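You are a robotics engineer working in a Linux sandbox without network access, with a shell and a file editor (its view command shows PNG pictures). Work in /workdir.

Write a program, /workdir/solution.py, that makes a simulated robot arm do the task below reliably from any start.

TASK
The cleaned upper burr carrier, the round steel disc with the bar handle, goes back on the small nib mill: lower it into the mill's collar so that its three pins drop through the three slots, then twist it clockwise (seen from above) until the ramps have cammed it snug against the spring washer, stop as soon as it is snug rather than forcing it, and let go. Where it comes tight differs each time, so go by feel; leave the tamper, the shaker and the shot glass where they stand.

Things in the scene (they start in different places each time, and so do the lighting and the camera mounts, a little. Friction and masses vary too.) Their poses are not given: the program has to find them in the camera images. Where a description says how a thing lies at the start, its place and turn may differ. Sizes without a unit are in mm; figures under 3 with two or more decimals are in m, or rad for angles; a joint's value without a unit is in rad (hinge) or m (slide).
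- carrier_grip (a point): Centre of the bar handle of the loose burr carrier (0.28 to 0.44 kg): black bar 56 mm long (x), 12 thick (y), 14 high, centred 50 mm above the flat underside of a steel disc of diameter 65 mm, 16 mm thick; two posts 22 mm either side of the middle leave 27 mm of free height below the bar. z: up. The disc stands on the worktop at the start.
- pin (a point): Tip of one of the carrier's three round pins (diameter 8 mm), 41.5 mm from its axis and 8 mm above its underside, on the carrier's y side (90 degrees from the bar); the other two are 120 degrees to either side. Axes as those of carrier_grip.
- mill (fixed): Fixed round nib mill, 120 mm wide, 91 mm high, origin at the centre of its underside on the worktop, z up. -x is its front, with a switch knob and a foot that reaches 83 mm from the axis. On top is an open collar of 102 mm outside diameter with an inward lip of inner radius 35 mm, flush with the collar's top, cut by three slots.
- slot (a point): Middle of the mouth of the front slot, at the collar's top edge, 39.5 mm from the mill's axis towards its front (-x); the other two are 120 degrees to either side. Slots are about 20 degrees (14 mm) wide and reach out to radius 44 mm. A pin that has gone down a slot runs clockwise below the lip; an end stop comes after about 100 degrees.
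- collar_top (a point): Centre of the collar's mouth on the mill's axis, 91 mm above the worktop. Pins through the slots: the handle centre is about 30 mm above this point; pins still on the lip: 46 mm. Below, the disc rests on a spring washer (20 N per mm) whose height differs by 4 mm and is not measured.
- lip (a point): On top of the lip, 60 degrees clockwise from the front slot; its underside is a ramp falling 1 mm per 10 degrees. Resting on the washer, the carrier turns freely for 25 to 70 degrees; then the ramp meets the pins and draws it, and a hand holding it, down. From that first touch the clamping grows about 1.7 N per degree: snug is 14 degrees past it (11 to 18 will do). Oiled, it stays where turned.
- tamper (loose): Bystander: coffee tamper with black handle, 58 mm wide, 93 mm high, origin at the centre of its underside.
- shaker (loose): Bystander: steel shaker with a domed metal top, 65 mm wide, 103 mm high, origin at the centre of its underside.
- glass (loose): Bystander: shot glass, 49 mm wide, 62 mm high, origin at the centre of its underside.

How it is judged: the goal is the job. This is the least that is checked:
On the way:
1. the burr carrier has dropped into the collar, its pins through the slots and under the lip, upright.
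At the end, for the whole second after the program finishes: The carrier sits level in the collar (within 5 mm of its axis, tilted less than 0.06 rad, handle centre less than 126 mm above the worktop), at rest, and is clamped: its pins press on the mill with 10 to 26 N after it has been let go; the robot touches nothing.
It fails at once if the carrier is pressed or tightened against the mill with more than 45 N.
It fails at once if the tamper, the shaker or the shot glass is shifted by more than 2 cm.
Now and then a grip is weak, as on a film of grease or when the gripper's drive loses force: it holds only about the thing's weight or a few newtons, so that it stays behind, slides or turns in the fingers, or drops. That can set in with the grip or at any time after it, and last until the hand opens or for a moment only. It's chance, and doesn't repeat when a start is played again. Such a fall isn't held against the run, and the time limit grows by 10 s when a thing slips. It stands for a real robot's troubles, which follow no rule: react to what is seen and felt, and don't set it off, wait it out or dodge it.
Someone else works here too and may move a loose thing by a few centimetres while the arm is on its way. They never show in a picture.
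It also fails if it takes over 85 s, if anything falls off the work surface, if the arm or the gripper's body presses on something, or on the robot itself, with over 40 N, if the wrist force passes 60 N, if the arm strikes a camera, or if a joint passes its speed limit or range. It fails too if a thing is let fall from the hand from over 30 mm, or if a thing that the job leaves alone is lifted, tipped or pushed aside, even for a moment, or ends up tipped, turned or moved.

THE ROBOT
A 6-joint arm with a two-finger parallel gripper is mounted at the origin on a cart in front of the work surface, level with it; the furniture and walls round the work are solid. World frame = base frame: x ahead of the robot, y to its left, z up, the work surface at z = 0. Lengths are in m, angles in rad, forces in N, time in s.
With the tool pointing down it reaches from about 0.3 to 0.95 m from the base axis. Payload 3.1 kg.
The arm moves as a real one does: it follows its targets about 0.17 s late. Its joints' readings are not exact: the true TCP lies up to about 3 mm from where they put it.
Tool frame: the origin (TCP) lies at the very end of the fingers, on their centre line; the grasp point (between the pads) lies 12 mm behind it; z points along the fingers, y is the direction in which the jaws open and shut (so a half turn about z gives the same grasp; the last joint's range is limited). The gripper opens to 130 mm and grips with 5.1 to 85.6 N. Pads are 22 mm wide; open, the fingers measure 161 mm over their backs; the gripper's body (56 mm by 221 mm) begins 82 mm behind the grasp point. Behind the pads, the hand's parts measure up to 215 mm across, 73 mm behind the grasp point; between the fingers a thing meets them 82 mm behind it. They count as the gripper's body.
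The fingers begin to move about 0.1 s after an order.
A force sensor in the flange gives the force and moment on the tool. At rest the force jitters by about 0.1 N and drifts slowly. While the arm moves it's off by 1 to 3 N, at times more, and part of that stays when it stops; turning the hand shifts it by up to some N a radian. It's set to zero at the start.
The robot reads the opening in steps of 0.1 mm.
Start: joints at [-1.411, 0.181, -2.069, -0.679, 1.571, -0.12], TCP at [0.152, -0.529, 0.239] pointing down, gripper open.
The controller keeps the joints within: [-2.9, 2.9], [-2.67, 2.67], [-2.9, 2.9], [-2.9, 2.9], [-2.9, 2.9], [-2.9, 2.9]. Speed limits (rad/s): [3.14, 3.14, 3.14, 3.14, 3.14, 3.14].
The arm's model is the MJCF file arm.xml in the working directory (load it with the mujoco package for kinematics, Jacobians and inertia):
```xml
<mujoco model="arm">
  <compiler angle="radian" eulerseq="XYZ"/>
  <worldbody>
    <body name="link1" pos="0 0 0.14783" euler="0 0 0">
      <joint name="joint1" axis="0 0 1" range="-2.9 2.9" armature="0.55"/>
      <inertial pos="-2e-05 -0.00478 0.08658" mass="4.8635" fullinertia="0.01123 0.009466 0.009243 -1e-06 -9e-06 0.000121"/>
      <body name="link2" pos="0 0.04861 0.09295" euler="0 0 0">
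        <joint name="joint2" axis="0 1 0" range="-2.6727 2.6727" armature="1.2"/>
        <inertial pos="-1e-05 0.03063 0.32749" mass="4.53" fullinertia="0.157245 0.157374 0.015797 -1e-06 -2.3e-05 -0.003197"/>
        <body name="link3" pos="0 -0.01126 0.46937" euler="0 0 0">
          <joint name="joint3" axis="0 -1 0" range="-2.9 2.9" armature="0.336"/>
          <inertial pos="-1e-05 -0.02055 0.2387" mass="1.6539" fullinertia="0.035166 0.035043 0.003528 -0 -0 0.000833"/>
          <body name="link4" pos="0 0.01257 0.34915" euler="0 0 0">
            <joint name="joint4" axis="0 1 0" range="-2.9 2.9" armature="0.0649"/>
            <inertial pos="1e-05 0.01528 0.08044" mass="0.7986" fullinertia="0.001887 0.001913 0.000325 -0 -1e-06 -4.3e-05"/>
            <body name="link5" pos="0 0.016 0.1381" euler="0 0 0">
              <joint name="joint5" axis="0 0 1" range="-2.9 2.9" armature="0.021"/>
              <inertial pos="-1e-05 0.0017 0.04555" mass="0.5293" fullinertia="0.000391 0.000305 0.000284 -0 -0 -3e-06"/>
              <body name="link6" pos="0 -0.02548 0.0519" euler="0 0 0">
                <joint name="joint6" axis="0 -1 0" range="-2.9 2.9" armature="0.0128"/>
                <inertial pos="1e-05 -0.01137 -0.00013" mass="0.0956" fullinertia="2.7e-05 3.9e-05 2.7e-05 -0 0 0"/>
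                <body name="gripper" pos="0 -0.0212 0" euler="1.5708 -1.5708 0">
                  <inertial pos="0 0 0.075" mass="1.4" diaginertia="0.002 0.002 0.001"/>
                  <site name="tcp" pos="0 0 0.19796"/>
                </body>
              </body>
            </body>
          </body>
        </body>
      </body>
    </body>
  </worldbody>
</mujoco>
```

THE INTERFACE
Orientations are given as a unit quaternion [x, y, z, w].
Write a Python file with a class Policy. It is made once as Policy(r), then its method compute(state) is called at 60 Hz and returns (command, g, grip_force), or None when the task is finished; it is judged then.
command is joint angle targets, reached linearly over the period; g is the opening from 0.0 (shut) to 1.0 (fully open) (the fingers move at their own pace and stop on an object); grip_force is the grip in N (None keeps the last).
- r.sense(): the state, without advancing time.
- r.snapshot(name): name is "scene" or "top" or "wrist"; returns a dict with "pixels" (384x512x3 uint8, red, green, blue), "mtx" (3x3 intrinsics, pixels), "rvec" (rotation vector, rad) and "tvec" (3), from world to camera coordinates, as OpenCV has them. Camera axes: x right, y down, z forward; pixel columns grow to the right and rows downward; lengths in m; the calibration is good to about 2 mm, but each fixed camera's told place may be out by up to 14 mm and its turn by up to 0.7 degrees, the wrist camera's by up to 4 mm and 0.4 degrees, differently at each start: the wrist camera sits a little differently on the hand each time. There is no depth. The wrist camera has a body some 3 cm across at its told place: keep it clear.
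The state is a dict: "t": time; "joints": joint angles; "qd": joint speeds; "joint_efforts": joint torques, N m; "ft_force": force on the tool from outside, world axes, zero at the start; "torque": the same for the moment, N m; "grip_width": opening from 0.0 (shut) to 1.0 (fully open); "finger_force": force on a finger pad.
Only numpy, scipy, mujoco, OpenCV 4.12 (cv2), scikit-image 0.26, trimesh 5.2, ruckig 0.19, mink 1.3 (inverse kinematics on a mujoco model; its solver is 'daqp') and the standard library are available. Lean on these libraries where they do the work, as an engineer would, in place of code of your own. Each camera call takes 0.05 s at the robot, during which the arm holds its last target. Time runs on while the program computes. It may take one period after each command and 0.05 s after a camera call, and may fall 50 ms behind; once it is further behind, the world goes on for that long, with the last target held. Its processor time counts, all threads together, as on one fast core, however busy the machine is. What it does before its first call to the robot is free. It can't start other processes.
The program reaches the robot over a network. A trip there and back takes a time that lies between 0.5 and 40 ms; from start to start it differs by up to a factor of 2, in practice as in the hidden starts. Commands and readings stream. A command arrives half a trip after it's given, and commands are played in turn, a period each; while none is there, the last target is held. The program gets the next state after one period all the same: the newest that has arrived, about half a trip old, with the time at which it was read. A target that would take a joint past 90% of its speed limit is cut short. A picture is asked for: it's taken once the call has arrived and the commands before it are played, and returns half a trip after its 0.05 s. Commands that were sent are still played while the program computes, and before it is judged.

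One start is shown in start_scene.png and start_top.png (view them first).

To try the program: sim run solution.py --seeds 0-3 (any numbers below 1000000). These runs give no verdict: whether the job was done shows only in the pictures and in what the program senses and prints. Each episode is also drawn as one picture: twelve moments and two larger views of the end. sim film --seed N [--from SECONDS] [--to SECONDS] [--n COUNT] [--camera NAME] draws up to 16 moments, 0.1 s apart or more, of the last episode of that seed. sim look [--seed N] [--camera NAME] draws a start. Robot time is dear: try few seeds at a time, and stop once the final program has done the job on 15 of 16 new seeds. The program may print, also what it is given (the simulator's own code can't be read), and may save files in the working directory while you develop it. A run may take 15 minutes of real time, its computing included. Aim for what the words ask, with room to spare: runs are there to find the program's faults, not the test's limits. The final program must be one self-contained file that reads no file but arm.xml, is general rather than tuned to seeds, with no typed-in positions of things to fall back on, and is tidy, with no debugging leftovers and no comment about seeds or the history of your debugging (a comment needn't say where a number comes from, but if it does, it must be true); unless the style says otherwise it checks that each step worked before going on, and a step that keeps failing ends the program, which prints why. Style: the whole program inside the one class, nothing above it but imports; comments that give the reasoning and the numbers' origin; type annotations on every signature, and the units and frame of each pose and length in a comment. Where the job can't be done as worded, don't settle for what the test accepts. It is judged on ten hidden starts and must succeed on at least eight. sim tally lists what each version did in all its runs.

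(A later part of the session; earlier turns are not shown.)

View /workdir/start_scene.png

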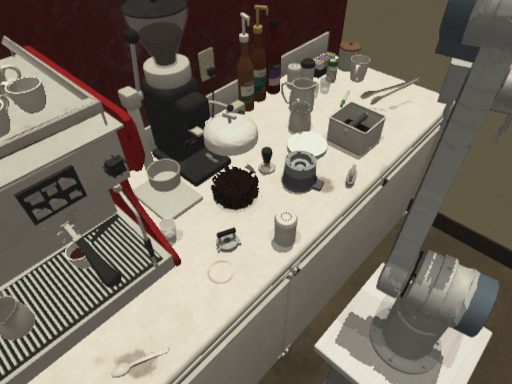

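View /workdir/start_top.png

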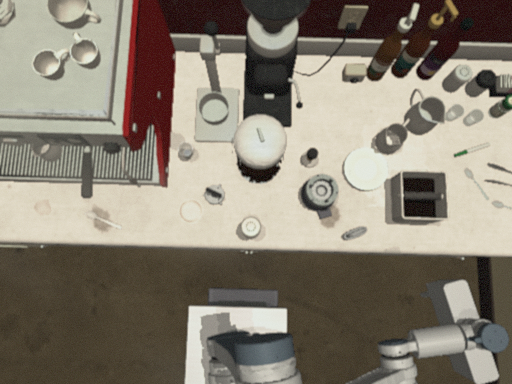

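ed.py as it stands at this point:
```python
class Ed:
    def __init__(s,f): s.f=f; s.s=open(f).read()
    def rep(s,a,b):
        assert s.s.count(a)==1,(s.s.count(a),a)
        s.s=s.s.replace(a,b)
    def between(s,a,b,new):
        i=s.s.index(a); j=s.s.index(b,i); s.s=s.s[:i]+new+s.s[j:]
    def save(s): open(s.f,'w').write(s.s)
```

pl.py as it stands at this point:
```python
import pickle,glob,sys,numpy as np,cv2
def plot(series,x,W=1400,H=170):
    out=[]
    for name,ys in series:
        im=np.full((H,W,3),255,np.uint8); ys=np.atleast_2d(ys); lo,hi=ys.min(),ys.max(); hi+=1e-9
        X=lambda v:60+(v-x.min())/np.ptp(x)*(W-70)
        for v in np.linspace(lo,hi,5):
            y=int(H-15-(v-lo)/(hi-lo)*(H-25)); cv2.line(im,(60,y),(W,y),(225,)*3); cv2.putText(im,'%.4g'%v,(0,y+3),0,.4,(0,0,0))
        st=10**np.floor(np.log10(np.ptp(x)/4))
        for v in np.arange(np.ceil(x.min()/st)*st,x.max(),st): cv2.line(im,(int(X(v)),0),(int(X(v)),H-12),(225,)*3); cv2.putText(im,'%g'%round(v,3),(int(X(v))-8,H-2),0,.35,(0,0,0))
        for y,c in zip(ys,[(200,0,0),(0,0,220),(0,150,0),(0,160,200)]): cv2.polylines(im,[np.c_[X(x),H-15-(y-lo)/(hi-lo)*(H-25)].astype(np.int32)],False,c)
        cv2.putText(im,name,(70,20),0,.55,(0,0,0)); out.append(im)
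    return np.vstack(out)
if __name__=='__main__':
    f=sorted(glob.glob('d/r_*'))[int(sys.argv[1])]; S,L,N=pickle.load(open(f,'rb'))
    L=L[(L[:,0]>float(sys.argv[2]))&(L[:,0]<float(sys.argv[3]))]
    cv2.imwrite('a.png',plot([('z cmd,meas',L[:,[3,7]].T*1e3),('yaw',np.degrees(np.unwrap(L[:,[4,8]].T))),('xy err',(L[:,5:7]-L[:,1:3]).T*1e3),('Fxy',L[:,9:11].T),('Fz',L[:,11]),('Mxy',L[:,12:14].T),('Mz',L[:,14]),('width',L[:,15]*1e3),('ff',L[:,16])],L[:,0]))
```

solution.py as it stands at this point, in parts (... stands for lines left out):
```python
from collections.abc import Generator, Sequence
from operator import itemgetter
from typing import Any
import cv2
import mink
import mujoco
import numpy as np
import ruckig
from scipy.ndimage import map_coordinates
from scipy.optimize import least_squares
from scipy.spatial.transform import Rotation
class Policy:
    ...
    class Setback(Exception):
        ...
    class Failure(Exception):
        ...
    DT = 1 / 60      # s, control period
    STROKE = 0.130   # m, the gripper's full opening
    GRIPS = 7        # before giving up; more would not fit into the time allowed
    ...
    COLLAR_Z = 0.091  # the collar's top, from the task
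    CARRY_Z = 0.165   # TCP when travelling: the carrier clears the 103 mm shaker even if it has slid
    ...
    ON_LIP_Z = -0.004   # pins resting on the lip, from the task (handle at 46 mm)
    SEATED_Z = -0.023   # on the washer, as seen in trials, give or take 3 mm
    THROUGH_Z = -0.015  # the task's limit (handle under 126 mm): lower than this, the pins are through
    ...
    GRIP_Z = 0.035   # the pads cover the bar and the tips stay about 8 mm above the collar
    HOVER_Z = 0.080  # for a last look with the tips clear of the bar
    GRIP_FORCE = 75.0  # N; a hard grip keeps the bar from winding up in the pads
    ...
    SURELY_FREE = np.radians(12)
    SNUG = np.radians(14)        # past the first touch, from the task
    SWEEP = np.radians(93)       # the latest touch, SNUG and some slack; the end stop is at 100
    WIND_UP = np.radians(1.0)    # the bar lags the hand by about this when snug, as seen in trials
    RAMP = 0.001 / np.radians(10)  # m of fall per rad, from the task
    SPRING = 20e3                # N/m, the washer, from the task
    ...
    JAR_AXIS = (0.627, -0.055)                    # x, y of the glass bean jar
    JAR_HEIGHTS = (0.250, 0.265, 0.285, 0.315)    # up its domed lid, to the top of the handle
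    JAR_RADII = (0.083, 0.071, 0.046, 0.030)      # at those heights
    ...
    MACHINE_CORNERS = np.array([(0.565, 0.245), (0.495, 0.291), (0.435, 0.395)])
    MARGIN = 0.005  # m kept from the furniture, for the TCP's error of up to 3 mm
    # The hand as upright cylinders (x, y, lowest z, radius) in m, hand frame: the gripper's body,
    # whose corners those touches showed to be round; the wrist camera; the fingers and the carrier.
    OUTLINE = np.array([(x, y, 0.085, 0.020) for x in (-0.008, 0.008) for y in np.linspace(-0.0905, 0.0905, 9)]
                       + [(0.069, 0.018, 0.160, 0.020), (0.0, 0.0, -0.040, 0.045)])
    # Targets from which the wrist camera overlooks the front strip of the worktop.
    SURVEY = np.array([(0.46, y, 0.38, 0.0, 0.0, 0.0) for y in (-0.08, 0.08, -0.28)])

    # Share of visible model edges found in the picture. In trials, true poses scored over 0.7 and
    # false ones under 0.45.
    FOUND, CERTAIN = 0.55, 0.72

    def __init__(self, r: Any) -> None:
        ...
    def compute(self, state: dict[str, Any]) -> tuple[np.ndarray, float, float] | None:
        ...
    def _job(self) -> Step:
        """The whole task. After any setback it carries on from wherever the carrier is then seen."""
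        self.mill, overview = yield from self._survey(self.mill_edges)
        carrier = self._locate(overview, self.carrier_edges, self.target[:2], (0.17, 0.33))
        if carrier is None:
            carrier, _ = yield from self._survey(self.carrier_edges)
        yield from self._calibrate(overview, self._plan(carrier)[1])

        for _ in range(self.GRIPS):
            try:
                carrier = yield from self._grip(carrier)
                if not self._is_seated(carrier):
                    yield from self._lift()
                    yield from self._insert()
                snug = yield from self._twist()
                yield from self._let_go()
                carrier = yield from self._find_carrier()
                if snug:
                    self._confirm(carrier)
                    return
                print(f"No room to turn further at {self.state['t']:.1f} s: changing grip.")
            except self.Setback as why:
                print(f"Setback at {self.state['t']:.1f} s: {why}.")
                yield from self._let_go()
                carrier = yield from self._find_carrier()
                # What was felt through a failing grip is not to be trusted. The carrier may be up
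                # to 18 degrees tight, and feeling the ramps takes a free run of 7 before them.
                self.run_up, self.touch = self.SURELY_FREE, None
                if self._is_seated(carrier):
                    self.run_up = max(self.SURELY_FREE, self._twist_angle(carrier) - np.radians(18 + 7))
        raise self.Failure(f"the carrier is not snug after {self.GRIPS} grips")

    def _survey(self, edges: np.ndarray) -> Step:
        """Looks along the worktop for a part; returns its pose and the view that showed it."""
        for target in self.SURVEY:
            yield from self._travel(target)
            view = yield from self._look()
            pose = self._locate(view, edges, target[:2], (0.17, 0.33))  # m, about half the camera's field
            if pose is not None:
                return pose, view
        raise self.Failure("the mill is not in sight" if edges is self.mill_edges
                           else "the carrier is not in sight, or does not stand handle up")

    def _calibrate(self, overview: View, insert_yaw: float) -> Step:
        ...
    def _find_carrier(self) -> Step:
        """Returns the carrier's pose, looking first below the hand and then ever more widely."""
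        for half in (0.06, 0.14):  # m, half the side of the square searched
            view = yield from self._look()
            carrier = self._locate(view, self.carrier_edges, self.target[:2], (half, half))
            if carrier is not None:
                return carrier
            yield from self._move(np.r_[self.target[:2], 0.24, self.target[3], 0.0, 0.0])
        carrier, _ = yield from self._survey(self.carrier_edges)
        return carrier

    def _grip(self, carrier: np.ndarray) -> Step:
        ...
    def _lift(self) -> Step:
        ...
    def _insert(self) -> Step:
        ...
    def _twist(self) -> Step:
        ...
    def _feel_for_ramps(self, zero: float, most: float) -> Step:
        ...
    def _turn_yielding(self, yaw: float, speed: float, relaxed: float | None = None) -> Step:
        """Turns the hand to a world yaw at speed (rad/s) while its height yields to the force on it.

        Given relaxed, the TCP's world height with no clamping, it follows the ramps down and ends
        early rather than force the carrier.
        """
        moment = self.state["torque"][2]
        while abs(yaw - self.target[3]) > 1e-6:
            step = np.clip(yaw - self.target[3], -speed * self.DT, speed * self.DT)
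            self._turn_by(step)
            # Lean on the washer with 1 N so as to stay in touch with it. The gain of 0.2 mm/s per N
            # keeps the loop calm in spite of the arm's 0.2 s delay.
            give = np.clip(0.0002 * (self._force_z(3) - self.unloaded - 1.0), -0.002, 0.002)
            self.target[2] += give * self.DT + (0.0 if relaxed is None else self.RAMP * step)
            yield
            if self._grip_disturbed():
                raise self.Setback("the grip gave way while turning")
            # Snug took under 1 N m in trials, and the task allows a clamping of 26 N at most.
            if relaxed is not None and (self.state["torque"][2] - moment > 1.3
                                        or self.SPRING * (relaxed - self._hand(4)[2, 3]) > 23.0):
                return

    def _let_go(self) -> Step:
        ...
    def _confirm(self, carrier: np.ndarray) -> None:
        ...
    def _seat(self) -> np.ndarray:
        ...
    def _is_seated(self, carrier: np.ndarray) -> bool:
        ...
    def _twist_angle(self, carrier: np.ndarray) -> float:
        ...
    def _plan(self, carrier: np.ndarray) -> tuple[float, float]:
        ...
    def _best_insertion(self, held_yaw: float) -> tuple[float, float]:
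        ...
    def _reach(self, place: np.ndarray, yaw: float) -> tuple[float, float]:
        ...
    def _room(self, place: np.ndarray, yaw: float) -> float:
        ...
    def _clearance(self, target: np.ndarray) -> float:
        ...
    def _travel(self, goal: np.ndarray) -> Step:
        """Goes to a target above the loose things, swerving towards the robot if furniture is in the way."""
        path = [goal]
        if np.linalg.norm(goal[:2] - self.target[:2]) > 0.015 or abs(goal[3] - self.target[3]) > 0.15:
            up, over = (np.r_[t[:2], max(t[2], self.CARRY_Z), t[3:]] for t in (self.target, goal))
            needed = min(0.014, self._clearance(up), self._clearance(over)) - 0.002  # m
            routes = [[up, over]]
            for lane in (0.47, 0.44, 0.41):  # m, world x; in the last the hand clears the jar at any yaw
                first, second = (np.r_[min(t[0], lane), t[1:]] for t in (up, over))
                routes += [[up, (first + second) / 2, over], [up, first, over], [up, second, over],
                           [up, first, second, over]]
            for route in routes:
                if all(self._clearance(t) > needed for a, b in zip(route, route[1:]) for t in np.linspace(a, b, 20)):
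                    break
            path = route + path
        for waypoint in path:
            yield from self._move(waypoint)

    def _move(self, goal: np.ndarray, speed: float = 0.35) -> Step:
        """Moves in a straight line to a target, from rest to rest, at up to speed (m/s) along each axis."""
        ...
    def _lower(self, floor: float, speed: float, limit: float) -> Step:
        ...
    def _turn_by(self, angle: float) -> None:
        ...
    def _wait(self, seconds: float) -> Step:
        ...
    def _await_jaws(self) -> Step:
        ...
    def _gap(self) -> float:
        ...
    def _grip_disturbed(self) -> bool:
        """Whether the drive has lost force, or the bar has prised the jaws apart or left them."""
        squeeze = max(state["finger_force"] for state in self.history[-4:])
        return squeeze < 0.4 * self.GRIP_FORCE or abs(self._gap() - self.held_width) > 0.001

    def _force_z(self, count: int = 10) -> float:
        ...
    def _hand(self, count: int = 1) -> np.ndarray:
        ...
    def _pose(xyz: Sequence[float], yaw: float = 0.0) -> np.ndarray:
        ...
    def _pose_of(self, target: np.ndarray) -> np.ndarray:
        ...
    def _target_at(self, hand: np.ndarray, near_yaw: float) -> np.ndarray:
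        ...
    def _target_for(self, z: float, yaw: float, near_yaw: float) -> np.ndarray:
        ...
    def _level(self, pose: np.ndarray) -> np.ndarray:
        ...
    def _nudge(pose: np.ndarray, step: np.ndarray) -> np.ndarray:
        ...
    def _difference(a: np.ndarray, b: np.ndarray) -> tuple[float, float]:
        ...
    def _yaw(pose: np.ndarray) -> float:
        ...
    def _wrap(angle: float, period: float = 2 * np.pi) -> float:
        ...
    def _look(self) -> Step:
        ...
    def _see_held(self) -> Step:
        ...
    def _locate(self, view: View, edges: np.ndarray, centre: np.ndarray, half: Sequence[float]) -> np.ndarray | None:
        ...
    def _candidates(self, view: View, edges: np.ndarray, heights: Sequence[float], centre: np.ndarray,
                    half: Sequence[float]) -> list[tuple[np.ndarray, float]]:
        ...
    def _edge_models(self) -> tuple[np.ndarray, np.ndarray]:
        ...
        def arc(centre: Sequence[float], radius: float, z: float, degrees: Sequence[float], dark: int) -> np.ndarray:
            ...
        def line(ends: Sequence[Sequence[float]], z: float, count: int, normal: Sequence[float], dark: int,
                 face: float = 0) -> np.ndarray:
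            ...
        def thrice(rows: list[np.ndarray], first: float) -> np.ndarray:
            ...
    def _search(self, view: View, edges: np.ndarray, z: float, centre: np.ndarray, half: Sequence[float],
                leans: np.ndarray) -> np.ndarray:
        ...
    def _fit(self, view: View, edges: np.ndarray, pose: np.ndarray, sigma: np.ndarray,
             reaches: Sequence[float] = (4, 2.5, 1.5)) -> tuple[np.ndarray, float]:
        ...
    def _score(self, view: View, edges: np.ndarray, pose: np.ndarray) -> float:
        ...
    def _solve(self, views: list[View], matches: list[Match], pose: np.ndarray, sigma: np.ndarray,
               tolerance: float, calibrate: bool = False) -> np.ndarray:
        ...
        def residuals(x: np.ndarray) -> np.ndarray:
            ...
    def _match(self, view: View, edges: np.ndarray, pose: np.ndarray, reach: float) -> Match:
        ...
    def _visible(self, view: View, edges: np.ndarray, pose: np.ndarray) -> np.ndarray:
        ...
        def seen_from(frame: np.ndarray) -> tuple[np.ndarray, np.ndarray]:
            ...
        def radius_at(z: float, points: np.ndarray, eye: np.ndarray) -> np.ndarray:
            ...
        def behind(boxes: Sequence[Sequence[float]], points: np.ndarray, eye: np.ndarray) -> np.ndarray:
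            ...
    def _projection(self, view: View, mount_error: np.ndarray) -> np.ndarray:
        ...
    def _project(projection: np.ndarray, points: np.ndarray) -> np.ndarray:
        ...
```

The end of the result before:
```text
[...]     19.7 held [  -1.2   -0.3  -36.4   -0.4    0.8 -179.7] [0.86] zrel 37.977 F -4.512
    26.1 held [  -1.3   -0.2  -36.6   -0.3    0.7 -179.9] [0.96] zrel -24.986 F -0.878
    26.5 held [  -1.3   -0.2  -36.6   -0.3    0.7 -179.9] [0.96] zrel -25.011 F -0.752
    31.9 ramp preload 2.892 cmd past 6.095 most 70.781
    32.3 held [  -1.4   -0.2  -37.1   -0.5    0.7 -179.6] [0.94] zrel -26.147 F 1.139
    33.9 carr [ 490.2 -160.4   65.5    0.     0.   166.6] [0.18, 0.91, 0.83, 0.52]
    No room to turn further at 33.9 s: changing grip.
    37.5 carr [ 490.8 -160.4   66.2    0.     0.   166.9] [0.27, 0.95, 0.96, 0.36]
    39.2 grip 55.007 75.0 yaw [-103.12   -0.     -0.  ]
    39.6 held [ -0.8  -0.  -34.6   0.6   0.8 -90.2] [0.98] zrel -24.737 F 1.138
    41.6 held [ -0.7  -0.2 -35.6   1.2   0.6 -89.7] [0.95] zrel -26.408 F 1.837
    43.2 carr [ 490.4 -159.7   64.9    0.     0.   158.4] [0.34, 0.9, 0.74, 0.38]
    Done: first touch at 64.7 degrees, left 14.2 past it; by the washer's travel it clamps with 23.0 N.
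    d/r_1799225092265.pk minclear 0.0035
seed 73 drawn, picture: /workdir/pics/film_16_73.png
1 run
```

```bash
cd /workdir; python - <<'E'
from ed import Ed
e=Ed('solution.py')
e.between("            routes = [[up, over]]","        for waypoint in path",'''            routes = [[up, over]]
            # Greatest world x and y in m for the swerve; within the last the hand is free at any yaw.
            for bound in ((0.47, 0.24), (0.44, 0.20), (0.41, 0.15)):
                first, second = (np.r_[np.minimum(t[:2], bound), t[2:]] for t in (up, over))
                routes += [[up, (first + second) / 2, over], [up, first, over], [up, second, over],
                           [up, first, second, over]]
            best = -np.inf
            for route in routes:  # shortest first; failing a clear one, the roomiest
                room = min(self._clearance(t) for a, b in zip(route, route[1:]) for t in np.linspace(a, b, 20))
                if room > best:
                    best, path = room, route + [goal]
                if room > needed:
                    break
''')
e.rep("for y in (-0.08, 0.08, -0.28)])","for y in (-0.04, 0.10, -0.26)])\n    FIELD = (0.17, 0.35)  # m, world x and y: half of what it then sees of the worktop")
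e.rep("self.target[:2], (0.17, 0.33))\n","self.target[:2], self.FIELD)\n")
e.rep("(0.17, 0.33))  # m, about half the camera's field","self.FIELD)")
e.rep('''            carrier, _ = yield from self._survey(self.carrier_edges)
        yield from self._calibrate(overview, self._plan(carrier)[1])
''','''            carrier, carrier_view = yield from self._survey(self.carrier_edges)
        yield from self._calibrate(overview, self._plan(carrier)[1])
        better = self._locate(carrier_view, self.carrier_edges, carrier[:2, 3], (0.02, 0.02))  # now calibrated
        carrier = carrier if better is None else better
''')
e.rep("        carrier = self._locate(overview, self.carrier_edges, self.target[:2], self.FIELD)\n","        carrier, carrier_view = self._locate(overview, self.carrier_edges, self.target[:2], self.FIELD), overview\n")
e.save()
E
cat > knee.py <<'E'
_Dev=Policy
class Policy(_Dev):
    def _confirm(s,c):
        super()._confirm(c); s.final=c
    def _job(s):
        yield from super()._job()
        yield from s._grip(s.final)
        yield from s._wait(.5); s._note('press')
        for k in range(2):
          while s._force_z(3)-s.unloaded<33:
            s.target[2]-=.0008*s.DT; yield
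          while s._force_z(3)-s.unloaded>0:
            s.target[2]+=.001*s.DT; yield
        s._note('pressed')
        yield from s._let_go()
E
cat solution.py devtail.py knee.py > dev.py; sim run dev.py --seeds 4-5; cat > kn.py <<'E'
from pl import *
ims=[]
for f in sorted(glob.glob('d/r_*'))[-2:]:
    S,L,N=pickle.load(open(f,'rb')); t0=[t for t,a in N if a[0]=='press'][0];t1=[t for t,a in N if a[0]=='pressed'][0]; L=L[(L[:,0]>t0)&(L[:,0]<t1)]
    im=np.full((600,750,3),255,np.uint8); z=(L[0,7]-L[:,7])*1e3; F=L[:,11]
    for v in range(0,45,5): cv2.line(im,(0,550-v*12),(750,550-v*12),(220,)*3); cv2.putText(im,str(v),(0,550-v*12),0,.5,(0,0,0))
    for v in range(0,14,2): cv2.line(im,(100+v*50,0),(100+v*50,600),(220,)*3); cv2.putText(im,str(v/10),(100+v*50,590),0,.5,(0,0,0))
    for a,b in zip(z,F): cv2.circle(im,(int(100+a*500),int(550-b*12)),1,(200,0,0))
    cv2.putText(im,f,(100,20),0,.5,(0,0,0)); ims.append(im)
cv2.imwrite('a.png',np.hstack(ims))
E
python kn.py
```

View /workdir/a.png

```text
seed 4: ran (56.18 s, 0.62 s of it while the program computed)
  peaks (forces smoothed over 0.04 s; joint_speed as a share of its limit): {'wrist_N': 36.55, 'joint_speed': 0.48}
  printed:
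    2.3 mill [467.3 104.6  88.3   0.    0.  -24.4] [0.89]
    2.3 carr [ 388.7 -173.1   -4.5    0.     0.    -7.1] [0.88]
    4.4 mill [468.9 103.4  88.7   0.    0.  -24.5] [0.88]
    6.4 mill [467.5 103.4  88.7   0.    0.  -24.3] [0.88]
    6.4 calib [468.2 102.7  90.4   0.    0.  -24.5] [ 0.09  1.57 -0.93  3.36  3.21  2.89 -2.52]
    6.4 carr [ 389.2 -175.1   -1.9    0.     0.    -7.3] [0.87]
    9.7 carr [ 391.2 -172.9   -1.5    0.     0.    -7.8] [0.92]
    11.3 grip 11.486 74.997 yaw [-7.83 -0.    0.  ]
    12.1 held [  0.3   0.3 -34.6   0.2   0.    0.2] [0.88] zrel -79.787 F -4.329
    15.6 held [  0.5   0.  -35.   -0.1  -0.2  -0.1] [0.81] zrel 39.197 F -3.792
    21.5 held [  0.1   0.4 -35.7   0.6  -0.    0.6] [0.97] zrel -23.277 F -0.1
    21.9 held [  0.1   0.4 -35.8   0.6  -0.    0.6] [0.97] zrel -23.41 F -0.032
    26.1 ramp preload 5.446 cmd past 7.097 most 93.0
    27.9 held [  0.2   0.2 -35.4   0.2   0.    1.2] [0.88] zrel -24.053 F 0.355
    29.5 carr [467.1 102.2  65.4   0.    0.    2.9] [0.2, 0.82, 0.56, 0.46]
    Done: first touch at 48.2 degrees, left 14.4 past it; by the washer's travel it clamps with 20.8 N.
    30.3 carr [467.2 102.   64.9   0.    0.    2.7] [0.2, 0.84, 0.67, 0.56]
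    32.1 grip 11.359 75.0 yaw [ 2.68 -0.    0.  ]
    32.6 press
    53.7 pressed
    d/r_1799225302198.pk minclear 0.0135
seed 5: ran (88.76 s, 1.03 s of it while the program computed)
  peaks (forces smoothed over 0.04 s; joint_speed as a share of its limit): {'wrist_N': 35.58, 'joint_speed': 0.48}
  printed:
    2.3 mill [ 503.  -223.4   89.2    0.     0.   -12.8] [0.87]
    2.3 carr [519.   75.4  -2.5   0.    0.  -91.7] [0.86]
    4.6 mill [ 504.1 -224.2   90.3    0.     0.   -13.2] [0.9]
    6.7 mill [ 506.  -221.2   90.5    0.     0.   -12.9] [0.86]
    6.7 calib [ 503.5 -221.8   90.9    0.     0.   -12.5] [ 0.06  4.07  0.66  5.25 -1.06 -9.12 -2.88]
    6.7 carr [517.4  77.   -0.1   0.    0.  -91.1] [0.83]
    11.2 carr [517.3  74.8  -1.    0.    0.  -91.3] [0.88]
    12.8 grip 11.486 75.006 yaw [88.7 -0.   0. ]
    13.6 held [   0.6   -0.3  -34.9   -0.1   -0.1 -179.7] [0.9] zrel -80.116 F -5.069
    18.2 held [   0.6   -0.3  -35.2   -0.2   -0.  -179.5] [0.88] zrel 38.861 F -4.638
    24.3 held [   0.3   -0.2  -36.1   -0.3   -0.1 -180. ] [0.91] zrel -24.553 F -0.636
    24.7 held [   0.4   -0.1  -36.    -0.3   -0.1 -180. ] [0.91] zrel -24.438 F -0.581
    29.8 ramp preload 5.507 cmd past 7.533 most 93.0
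    31.4 held [   0.4   -0.3  -36.4   -0.3    0.1 -178.7] [0.93] zrel -26.005 F 1.617
    33.0 carr [ 502.9 -221.2   64.2    0.     0.   123.9] [0.13, 0.88, 0.87, 0.41]
    Done: first touch at 59.7 degrees, left 13.9 past it; by the washer's travel it clamps with 21.6 N.
    34.0 carr [ 502.8 -221.2   63.9    0.     0.   124. ] [0.16, 0.87, 0.87, 0.51]
    35.9 grip 11.359 75.002 yaw [-56.01   0.     0.  ]
    36.4 press
    d/r_1799225302748.pk minclear 0.0135
    d/r_1799225302748.pk minclear 0.0135
    86.3 pressed
    d/r_1799225302748.pk minclear 0.0135
seed 4 drawn, picture: /workdir/pics/film_18_4.png
seed 5 drawn, picture: /workdir/pics/film_18_5.png
2 run
```

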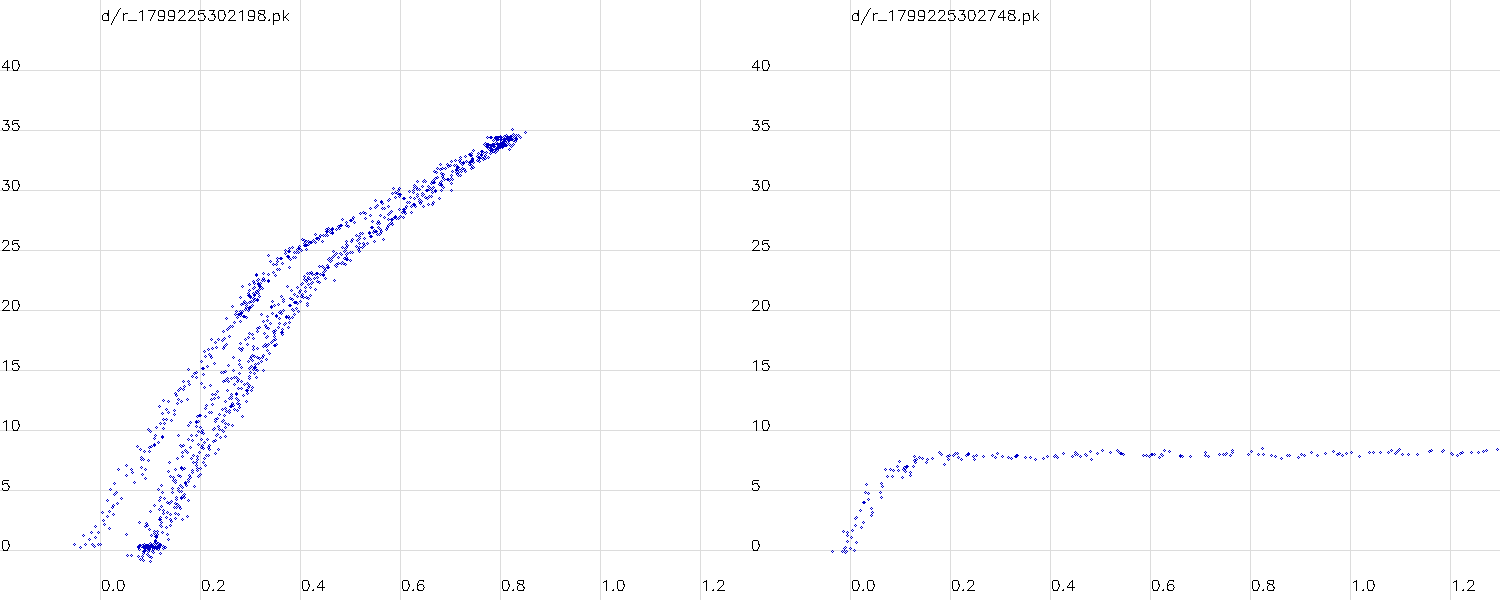

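```bash
cd /workdir; python - <<'E'
from ed import Ed
e=Ed('solution.py')
e.rep('''            # Snug took under 1 N m in trials, and the task allows a clamping of 26 N at most.''','''            # Snug took under 1 N m in trials. The task allows a clamping of 26 N at most, and the
            # washer's travel read 3 N more than a press test on the released carrier.''')
e.rep("> 23.0)","> 25.0)")
e.save()
E
cat > inj1.py <<'E'
_Dev=Policy
class Policy(_Dev):
    n=0
    def _insert(s):
        s.n+=1
        if s.n==1:
            # miss the slots on purpose
            s.mill=s.mill@s._pose((.002,-.0015,0),np.radians(7))
        yield from super()._insert()
    def _plan(s,c):
        y,i=super()._plan(c)
        if s.n==0 and round((y-s._yaw(c))/(np.pi/2))%2==0: y+=np.radians(25)
        return y,i
    def _twist(s):
        s.n+=1
        return (yield from super()._twist())
    def compute(s,st):
        o=super().compute(st)
        if o and s.n==2 and s.touch is not None: return o[0],o[1],5.1
        return o
E
cat solution.py devtail.py inj1.py > dev.py; sim run dev.py --seeds 6
cat > inj2.py <<'E'
_Dev=Policy
class Policy(_Dev):
    n=0; k=0
    def _insert(s):
        s.n+=1; s.y0=s.target[1]
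        yield from super()._insert()
    def compute(s,st):
        o=super().compute(st)
        if o and s.n==1 and abs(s.target[1]-s.y0)>.03 and s.k<8: s.k+=1; return o[0],.2,o[2]
        return o
E
cat solution.py devtail.py inj2.py > dev.py; sim run dev.py --seeds 7
```

```text
seed 6: ran (42.29 s, 1.47 s of it while the program computed)
  peaks (forces smoothed over 0.04 s; joint_speed as a share of its limit): {'wrist_N': 5.43, 'joint_speed': 0.67}
  printed:
    2.3 mill [441.2 167.6  94.6   0.    0.   -7.5] [0.85]
    2.3 carr [ 429.3 -178.2    2.3    0.     0.   105.8] [0.89]
    4.8 mill [442.4 166.8  94.5   0.    0.   -7.8] [0.91]
    6.8 mill [442.1 165.7  94.6   0.    0.   -7.8] [0.9]
    6.8 calib [442.8 166.1  92.1   0.    0.   -7.8] [-1.44 -0.89  2.37  1.92  5.09  1.9  -0.32]
    6.8 carr [ 430.6 -179.7    0.6    0.     0.   105.8] [0.89]
    10.5 carr [ 433.4 -177.7    0.6    0.     0.   106. ] [0.93]
    12.1 grip 11.486 74.995 yaw [131.05  -0.     0.  ]
    12.9 held [ -0.3   0.4 -34.4   0.2   0.    0.1] [0.86] zrel -79.24 F -4.553
    16.5 held [ -0.6   0.2 -36.    0.1  -0.1  -0.4] [0.88] zrel 36.296 F -3.755
    19.8 held [ -0.8   0.4 -35.5   0.2   0.3  -0.1] [0.89] zrel -5.843 F 3.265
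    The pins did not go through the slots at 19.8 s.
    20.7 held [ -0.6   0.1 -35.6  -0.    0.    0. ] [0.79] zrel 3.621 F -4.732
    25.4 held [ -0.7   0.3 -36.    0.4  -0.1   0.5] [0.92] zrel -21.554 F -0.714
    25.8 held [ -0.6   0.3 -35.8   0.4  -0.    0.4] [0.92] zrel -21.317 F -0.522
    28.7 ramp preload 3.794 cmd past 7.619 most 93.0
    Setback at 28.7 s: the grip gave way while turning.
    30.3 carr [442.2 166.1  69.7   0.    0.   45. ] [0.14, 0.91, 0.85, 0.79]
    31.4 carr [442.4 166.1  69.5   0.    0.   45.1] [0.15, 0.92, 0.84, 0.68]
    33.2 grip 11.486 74.999 yaw [45.14 -0.    0.  ]
    33.6 held [  0.5   0.2 -34.    0.3   0.1   0.5] [0.95] zrel -21.713 F 0.687
    36.9 ramp preload -2.692 cmd past 4.592 most 93.0
    39.1 held [  0.5   0.1 -33.6   0.3  -0.    2. ] [0.92] zrel -22.373 F 2.145
    40.7 carr [442.3 166.2  68.9   0.    0.   38. ] [0.16, 0.91, 0.91, 0.57]
    Done: first touch at 30.7 degrees, left 13.6 past it; by the washer's travel it clamps with 21.1 N.
    d/r_1799226006809.pk minclear 0.0168
seed 6 drawn, picture: /workdir/pics/film_19_6.png
1 run
seed 7: ran (53.21 s, 2.76 s of it while the program computed)
  peaks (forces smoothed over 0.04 s; joint_speed as a share of its limit): {'wrist_N': 6.14, 'joint_speed': 0.6}
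  printed:
    2.3 mill [ 518.1 -221.1   91.6    0.     0.   -16. ] [0.85]
    2.3 carr [457.3 204.4  -3.2   0.    0.  -36.1] [0.86]
    4.7 mill [ 520.2 -220.    93.     0.     0.   -16.2] [0.87]
    6.7 mill [ 520.  -222.8   92.8    0.     0.   -16.1] [0.87]
    6.7 calib [ 521.5 -221.5   91.5    0.     0.   -15.8] [ 2.04  0.55  1.32  6.45 -1.24 -6.11 -1.41]
    6.7 carr [459.1 203.1  -2.8   0.    0.  -35.8] [0.87]
    11.9 carr [461.9 200.3  -0.4   0.    0.  -35.5] [0.89]
    13.4 grip 55.007 75.0 yaw [-125.54    0.     -0.  ]
    14.2 held [ -0.5  -0.1 -34.   -0.7  -0.5  89.4] [0.84] zrel -79.225 F -4.385
    Setback at 19.5 s: the carrier has left the fingers.
    21.2 carr None [0.22, 0.16, 0.27, 0.3, 0.19]
    22.9 carr None [0.24, 0.24, 0.2, 0.2, 0.24]
    25.8 carr [459.4 203.8  -3.3   0.    0.  -34.8] [0.86]
    29.4 carr [461.9 200.7  -0.5   0.    0.  -35.1] [0.88]
    30.9 grip 55.007 75.0 yaw [-125.07    0.     -0.  ]
    31.7 held [ -0.3   0.  -33.6  -0.6  -0.7  89.6] [0.85] zrel -78.924 F -4.381
    37.1 held [ -0.7   0.1 -35.1  -0.8  -0.7  89.8] [0.84] zrel 36.733 F -3.814
    43.0 held [ -0.6   0.2 -33.7  -0.4  -0.9  89.6] [0.86] zrel -21.94 F -0.867
    43.5 held [ -0.7   0.3 -33.6  -0.2  -1.   89.5] [0.9] zrel -21.886 F -0.651
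    48.4 ramp preload 5.347 cmd past 8.099 most 93.0
    50.0 held [ -1.    0.3 -33.8  -0.1  -1.   89.8] [0.94] zrel -23.214 F 1.294
    51.6 carr [ 521.  -221.    66.3    0.     0.   122.4] [0.27, 0.88, 0.88, 0.41]
    Done: first touch at 57.6 degrees, left 14.2 past it; by the washer's travel it clamps with 21.4 N.
    d/r_1799226090104.pk minclear 0.0164
seed 7 drawn, picture: /workdir/pics/film_20_7.png
1 run
```

```bash
cd /workdir; sim film --seed 7 --from 14 --to 19.5 --n 12 --camera wrist; python pl.py -1 13 20
```

View /workdir/a.png

```text
picture: /workdir/pics/part_1_7.png
```

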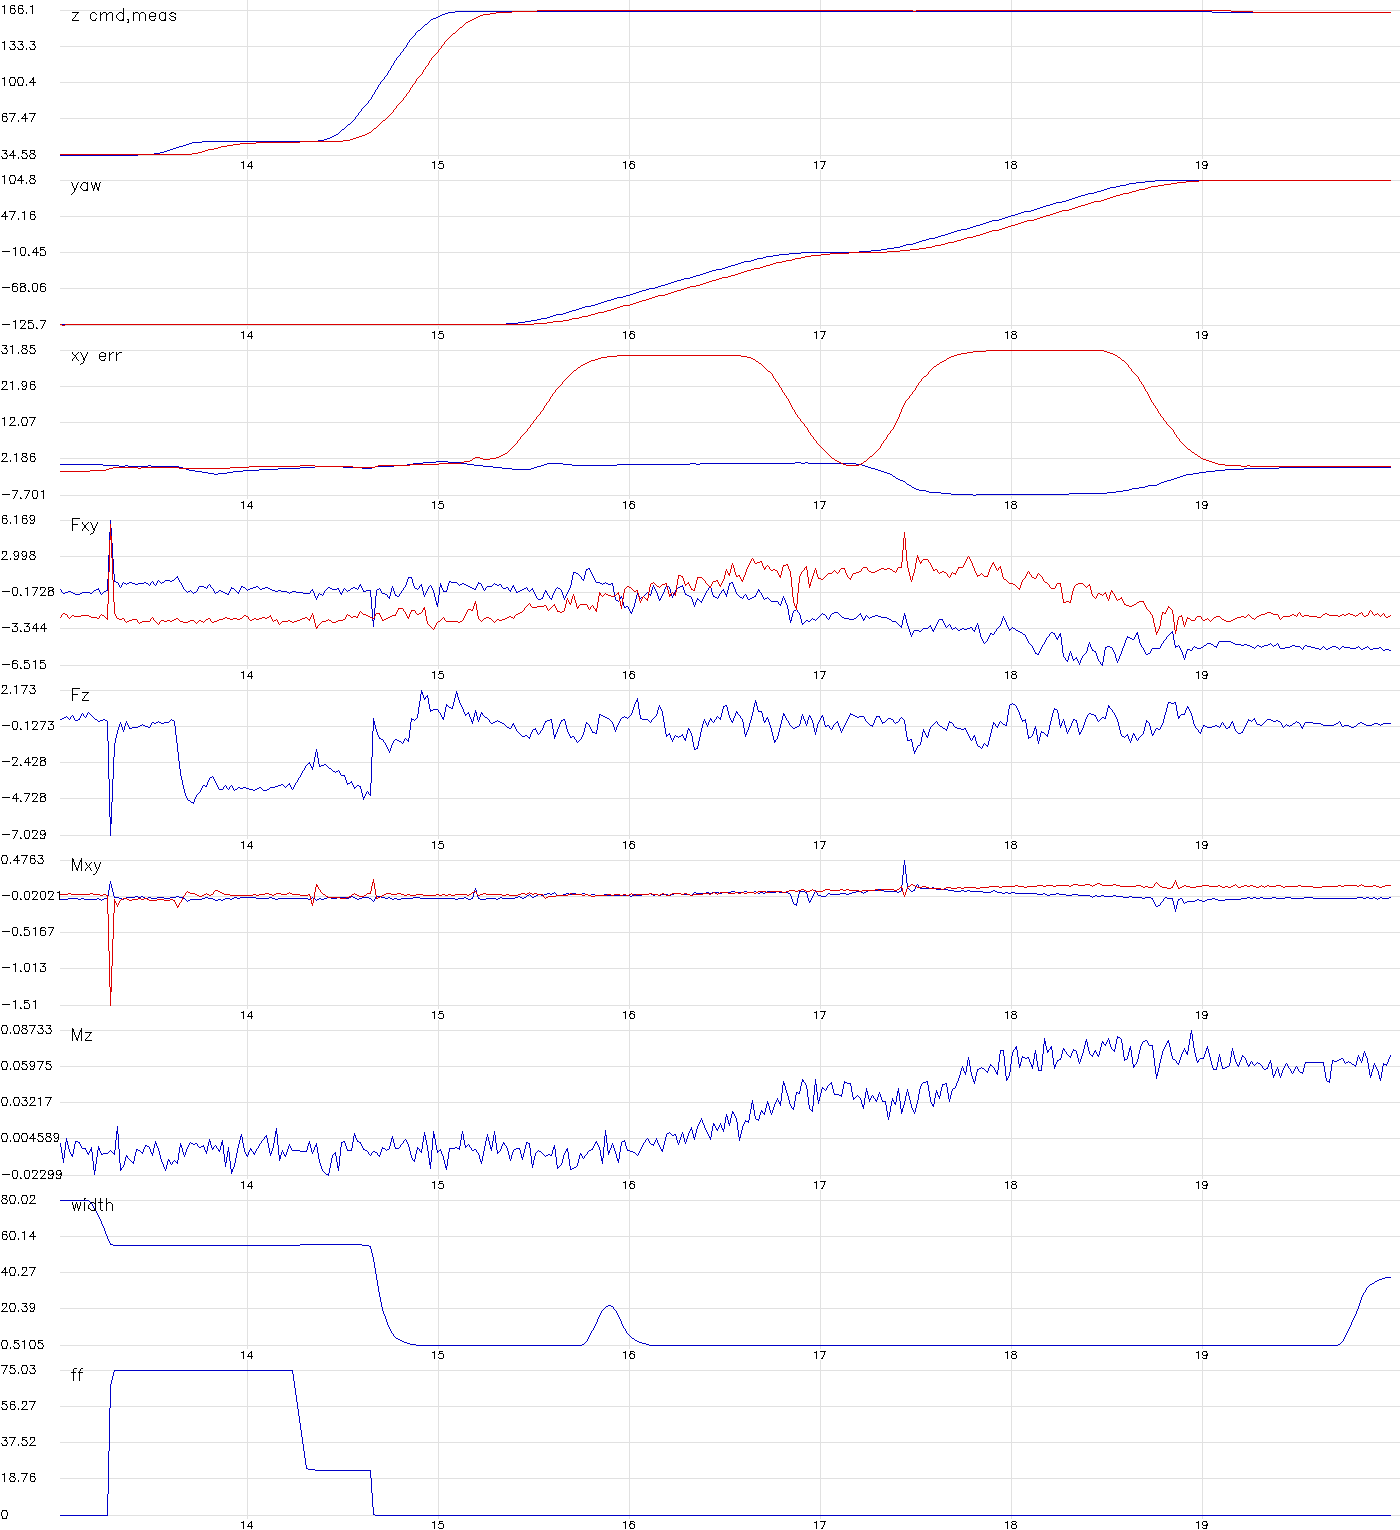

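```bash
cd /workdir; cat > ev.py <<'E'
import pickle,glob,numpy as np,sys
for f in sorted(glob.glob('d/r_*'))[int(sys.argv[1]):]:
    S,L,N=pickle.load(open(f,'rb')); ff=L[:,16]
    for t,a in N:
        if a[0]!='grip': continue
        i=np.searchsorted(L[:,0],t); j=i
        while j<len(L) and ff[j]>.5: j+=1
        seg=ff[i:max(j-3,i+1)]; w=np.flatnonzero(seg<.9*max(seg.max(),55))
        if len(w): print(f,'grip',round(t,1),'weak after',round(L[i+w[0],0]-t,1),'for',len(w),'of',len(seg)-w[0],'ff',np.percentile(seg[w],[10,50,90]).round(1))
E
python ev.py 1
python - <<'E'
from ed import Ed
e=Ed('solution.py')
e.rep("squeeze < 0.4 * self.GRIP_FORCE","squeeze < 0.7 * self.GRIP_FORCE")
e.rep("with 1 N so as","with 2 N so as"); e.rep("self.unloaded - 1.0)","self.unloaded - 2.0)")
e.save()
E
cat > inj2.py <<'E'
_Dev=Policy
class Policy(_Dev):
    n=0; k=0; go=False
    def _insert(s):
        s.n+=1; s.y0=s.target[1]; s.k=0; s.go=False
        yield from super()._insert()
    def compute(s,st):
        o=super().compute(st)
        if o and s.n and s.opening==0:
            d=np.linalg.norm(s.target[:2]-s.mill[:2,3])
            if not s.go and ((s.n==1 and abs(s.target[1]-s.y0)>.045) or (s.n==2 and d<.0015)): s.go=True; s._note('DROP',s.target*1e3)
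            if s.go and s.k<14: s.k+=1; return o[0],(s.held_width+.008)/.13,o[2]
        return o
E
cat solution.py devtail.py inj2.py > dev.py; sim run dev.py --seeds 8-9
```

```text
d/r_1799224477463.pk grip 37.1 weak after 4.8 for 8 of 8 ff [20.  21.4 32.8]
d/r_1799224928917.pk grip 39.5 weak after 1.8 for 9 of 9 ff [24.3 25.  34.5]
d/r_1799225302748.pk grip 35.9 weak after 0.0 for 2052 of 3065 ff [75.  75.  79.6]
d/r_1799226006809.pk grip 12.1 weak after 16.6 for 7 of 7 ff [5.1 5.1 5.2]
d/r_1799226006809.pk grip 33.2 weak after 0.1 for 352 of 352 ff [31.5 31.5 31.5]
d/r_1799226090104.pk grip 13.4 weak after 0.9 for 18 of 18 ff [23.  23.  23.4]
seed 8: ran (59.38 s, 3.95 s of it while the program computed)
  peaks (forces smoothed over 0.04 s; joint_speed as a share of its limit): {'wrist_N': 7.65, 'joint_speed': 0.44}; upsets: ['carrier was moved 16 mm at 11.0 s']
  printed:
    2.3 mill [501.4 165.   90.4   0.    0.   15.8] [0.84]
    2.3 carr [ 397.  -266.6   -2.6    0.     0.   -96.5] [0.88]
    5.2 mill [500.6 164.4  92.9   0.    0.   15.8] [0.89]
    7.8 mill [501.2 161.   92.8   0.    0.   15.8] [0.88]
    7.8 calib [502.6 163.   91.8   0.    0.   16. ] [ 2.06 -1.57  1.36  0.52 -0.92 -3.67 -2.61]
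    7.8 carr [ 399.6 -268.2   -3.6    0.     0.   -96.2] [0.88]
    12.9 carr [ 413.9 -251.8    1.     0.     0.   -96.4] [0.9]
    15.4 carr [ 413.7 -251.3   -0.3    0.     0.   -96.2] [0.9]
    17.0 grip 11.486 75.004 yaw [-96.21   0.     0.  ]
    17.8 held [  0.3   0.2 -34.2   0.2   0.1  -0. ] [0.85] zrel -79.528 F -4.031
    19.3 DROP [  416.7   -204.55   165.   -1280.44     0.       0.  ]
    Setback at 22.9 s: the carrier has left the fingers.
    24.6 carr None [0.2, 0.14, 0.22, 0.18, 0.26]
    26.2 carr None [0.23, 0.16, 0.28, 0.33, 0.2]
    29.2 carr [ 414.3 -200.2  -10.4    1.8   -1.1  -70.6] [0.84]
    32.1 carr [ 418.1 -195.1    0.7    0.     0.   -70.8] [0.92]
    33.0 carr [ 417.8 -195.1   -0.2    0.     0.   -70.8] [0.88]
    34.7 grip 11.486 75.002 yaw [-70.85   0.    -0.  ]
    35.5 held [  0.    0.2 -34.3   0.    0.2  -0. ] [0.88] zrel -79.501 F -3.621
    39.6 DROP [ 501.2   163.    165.   1849.62   -0.      0.  ]
    Setback at 40.3 s: the carrier has left the fingers.
    42.0 carr [502.9 159.9  64.8   0.    0.  102. ] [0.29, 0.88, 0.88, 0.52]
    43.3 carr [502.8 160.1  66.4   0.    0.  101.7] [0.19, 0.84, 0.83, 0.55]
    45.1 grip 11.359 75.002 yaw [101.7  -0.   -0. ]
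    45.5 held [  0.3   0.3 -33.6   0.5   0.2   0.4] [0.95] zrel -23.784 F -0.058
    Setback at 45.6 s: the grip gave way while turning.
    47.2 carr [502.5 160.3  67.    0.    0.  101.8] [0.19, 0.87, 0.62, 0.49]
    48.0 carr [502.7 160.1  66.1   0.    0.  101.9] [0.17, 0.88, 0.54, 0.56]
    49.8 grip 11.359 75.0 yaw [101.87   0.     0.  ]
    50.2 held [  0.8   0.2 -33.    0.4  -0.1   0.4] [0.85] zrel -23.618 F 0.084
    54.8 ramp preload 4.92 cmd past 9.408 most 93.0
    56.2 held [  0.5   0.4 -33.4   0.6   0.1   0.8] [0.9] zrel -24.969 F 4.182
    57.8 carr [501.3 160.9  66.1   0.    0.   36. ] [0.22, 0.86, 0.48, 0.4]
    Done: first touch at 55.5 degrees, left 14.6 past it; by the washer's travel it clamps with 18.8 N.
    d/r_1799226258916.pk minclear 0.0145
seed 9: ran (51.64 s, 3.5 s of it while the program computed)
  peaks (forces smoothed over 0.04 s; joint_speed as a share of its limit): {'wrist_N': 5.7, 'joint_speed': 0.69}; upsets: ['carrier was moved 22 mm at 10.0 s']
  printed:
    2.3 mill [ 515.3 -239.6   92.5    0.     0.    15.3] [0.82]
    2.3 carr [465.9 223.9  -2.2   0.    0.  -30.3] [0.86]
    5.5 mill [ 515.9 -237.6   93.1    0.     0.    15.2] [0.89]
    7.6 mill [ 517.1 -238.    93.1    0.     0.    15.2] [0.91]
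    7.6 calib [ 516.7 -237.2   91.6    0.     0.    15.5] [-0.26  0.65  1.5   2.93 -2.56 -5.05 -0.71]
    7.6 carr [465.6 226.   -2.7   0.    0.  -30. ] [0.86]
    11.7 carr [446.2 211.4   0.4   0.    0.  -30.2] [0.9]
    14.2 carr [446.3 211.4  -0.2   0.    0.  -30.2] [0.92]
    15.8 grip 55.135 74.999 yaw [-120.22    0.      0.  ]
    16.6 held [ -0.6   0.1 -33.1  -0.3  -1.   89.7] [0.91] zrel -78.241 F -4.84
    18.0 DROP [  448.79   163.61   165.   -1845.05     0.       0.  ]
    Setback at 21.0 s: the carrier has left the fingers.
    22.6 carr None [0.18, 0.23, 0.23, 0.34, 0.25]
    24.0 carr None [0.23, 0.2, 0.21, 0.37, 0.25]
    26.1 carr [471.7 125.6  -1.6   0.    0.   31.6] [0.9]
    28.9 carr [471.1 123.3  -0.1   0.    0.   31.6] [0.9]
    30.5 grip 11.486 74.998 yaw [31.59  0.    0.  ]
    31.3 held [ -0.1   0.  -34.5   0.5   0.2   0.5] [0.79] zrel -79.437 F -4.872
    35.3 DROP [ 515.6  -237.13  165.   1832.66    0.      0.  ]
    Setback at 36.0 s: the carrier has left the fingers.
    37.6 carr [ 517.7 -237.2   64.5    0.9   -1.4  106.8] [0.29, 0.85, 0.85, 0.55]
    39.0 carr [ 518.3 -237.6   65.7    0.     0.   106.6] [0.22, 0.89, 0.6, 0.52]
    40.8 grip 11.486 74.992 yaw [106.6   0.   -0. ]
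    41.2 held [ -0.3   0.2 -34.2   1.   -0.8   0.6] [0.91] zrel -24.951 F -0.33
    46.7 ramp preload 5.323 cmd past 7.883 most 93.0
    48.3 held [ -0.9   0.  -34.2   0.7   0.1   1.2] [0.8] zrel -26.005 F 1.588
    50.0 carr [ 517.  -237.9   64.5    0.     0.    26.6] [0.15, 0.77, 0.76, 0.58]
    Done: first touch at 64.4 degrees, left 14.5 past it; by the washer's travel it clamps with 19.2 N.
    d/r_1799226258784.pk minclear 0.0125
seed 8 drawn, picture: /workdir/pics/film_22_8.png
seed 9 drawn, picture: /workdir/pics/film_22_9.png
2 run
```

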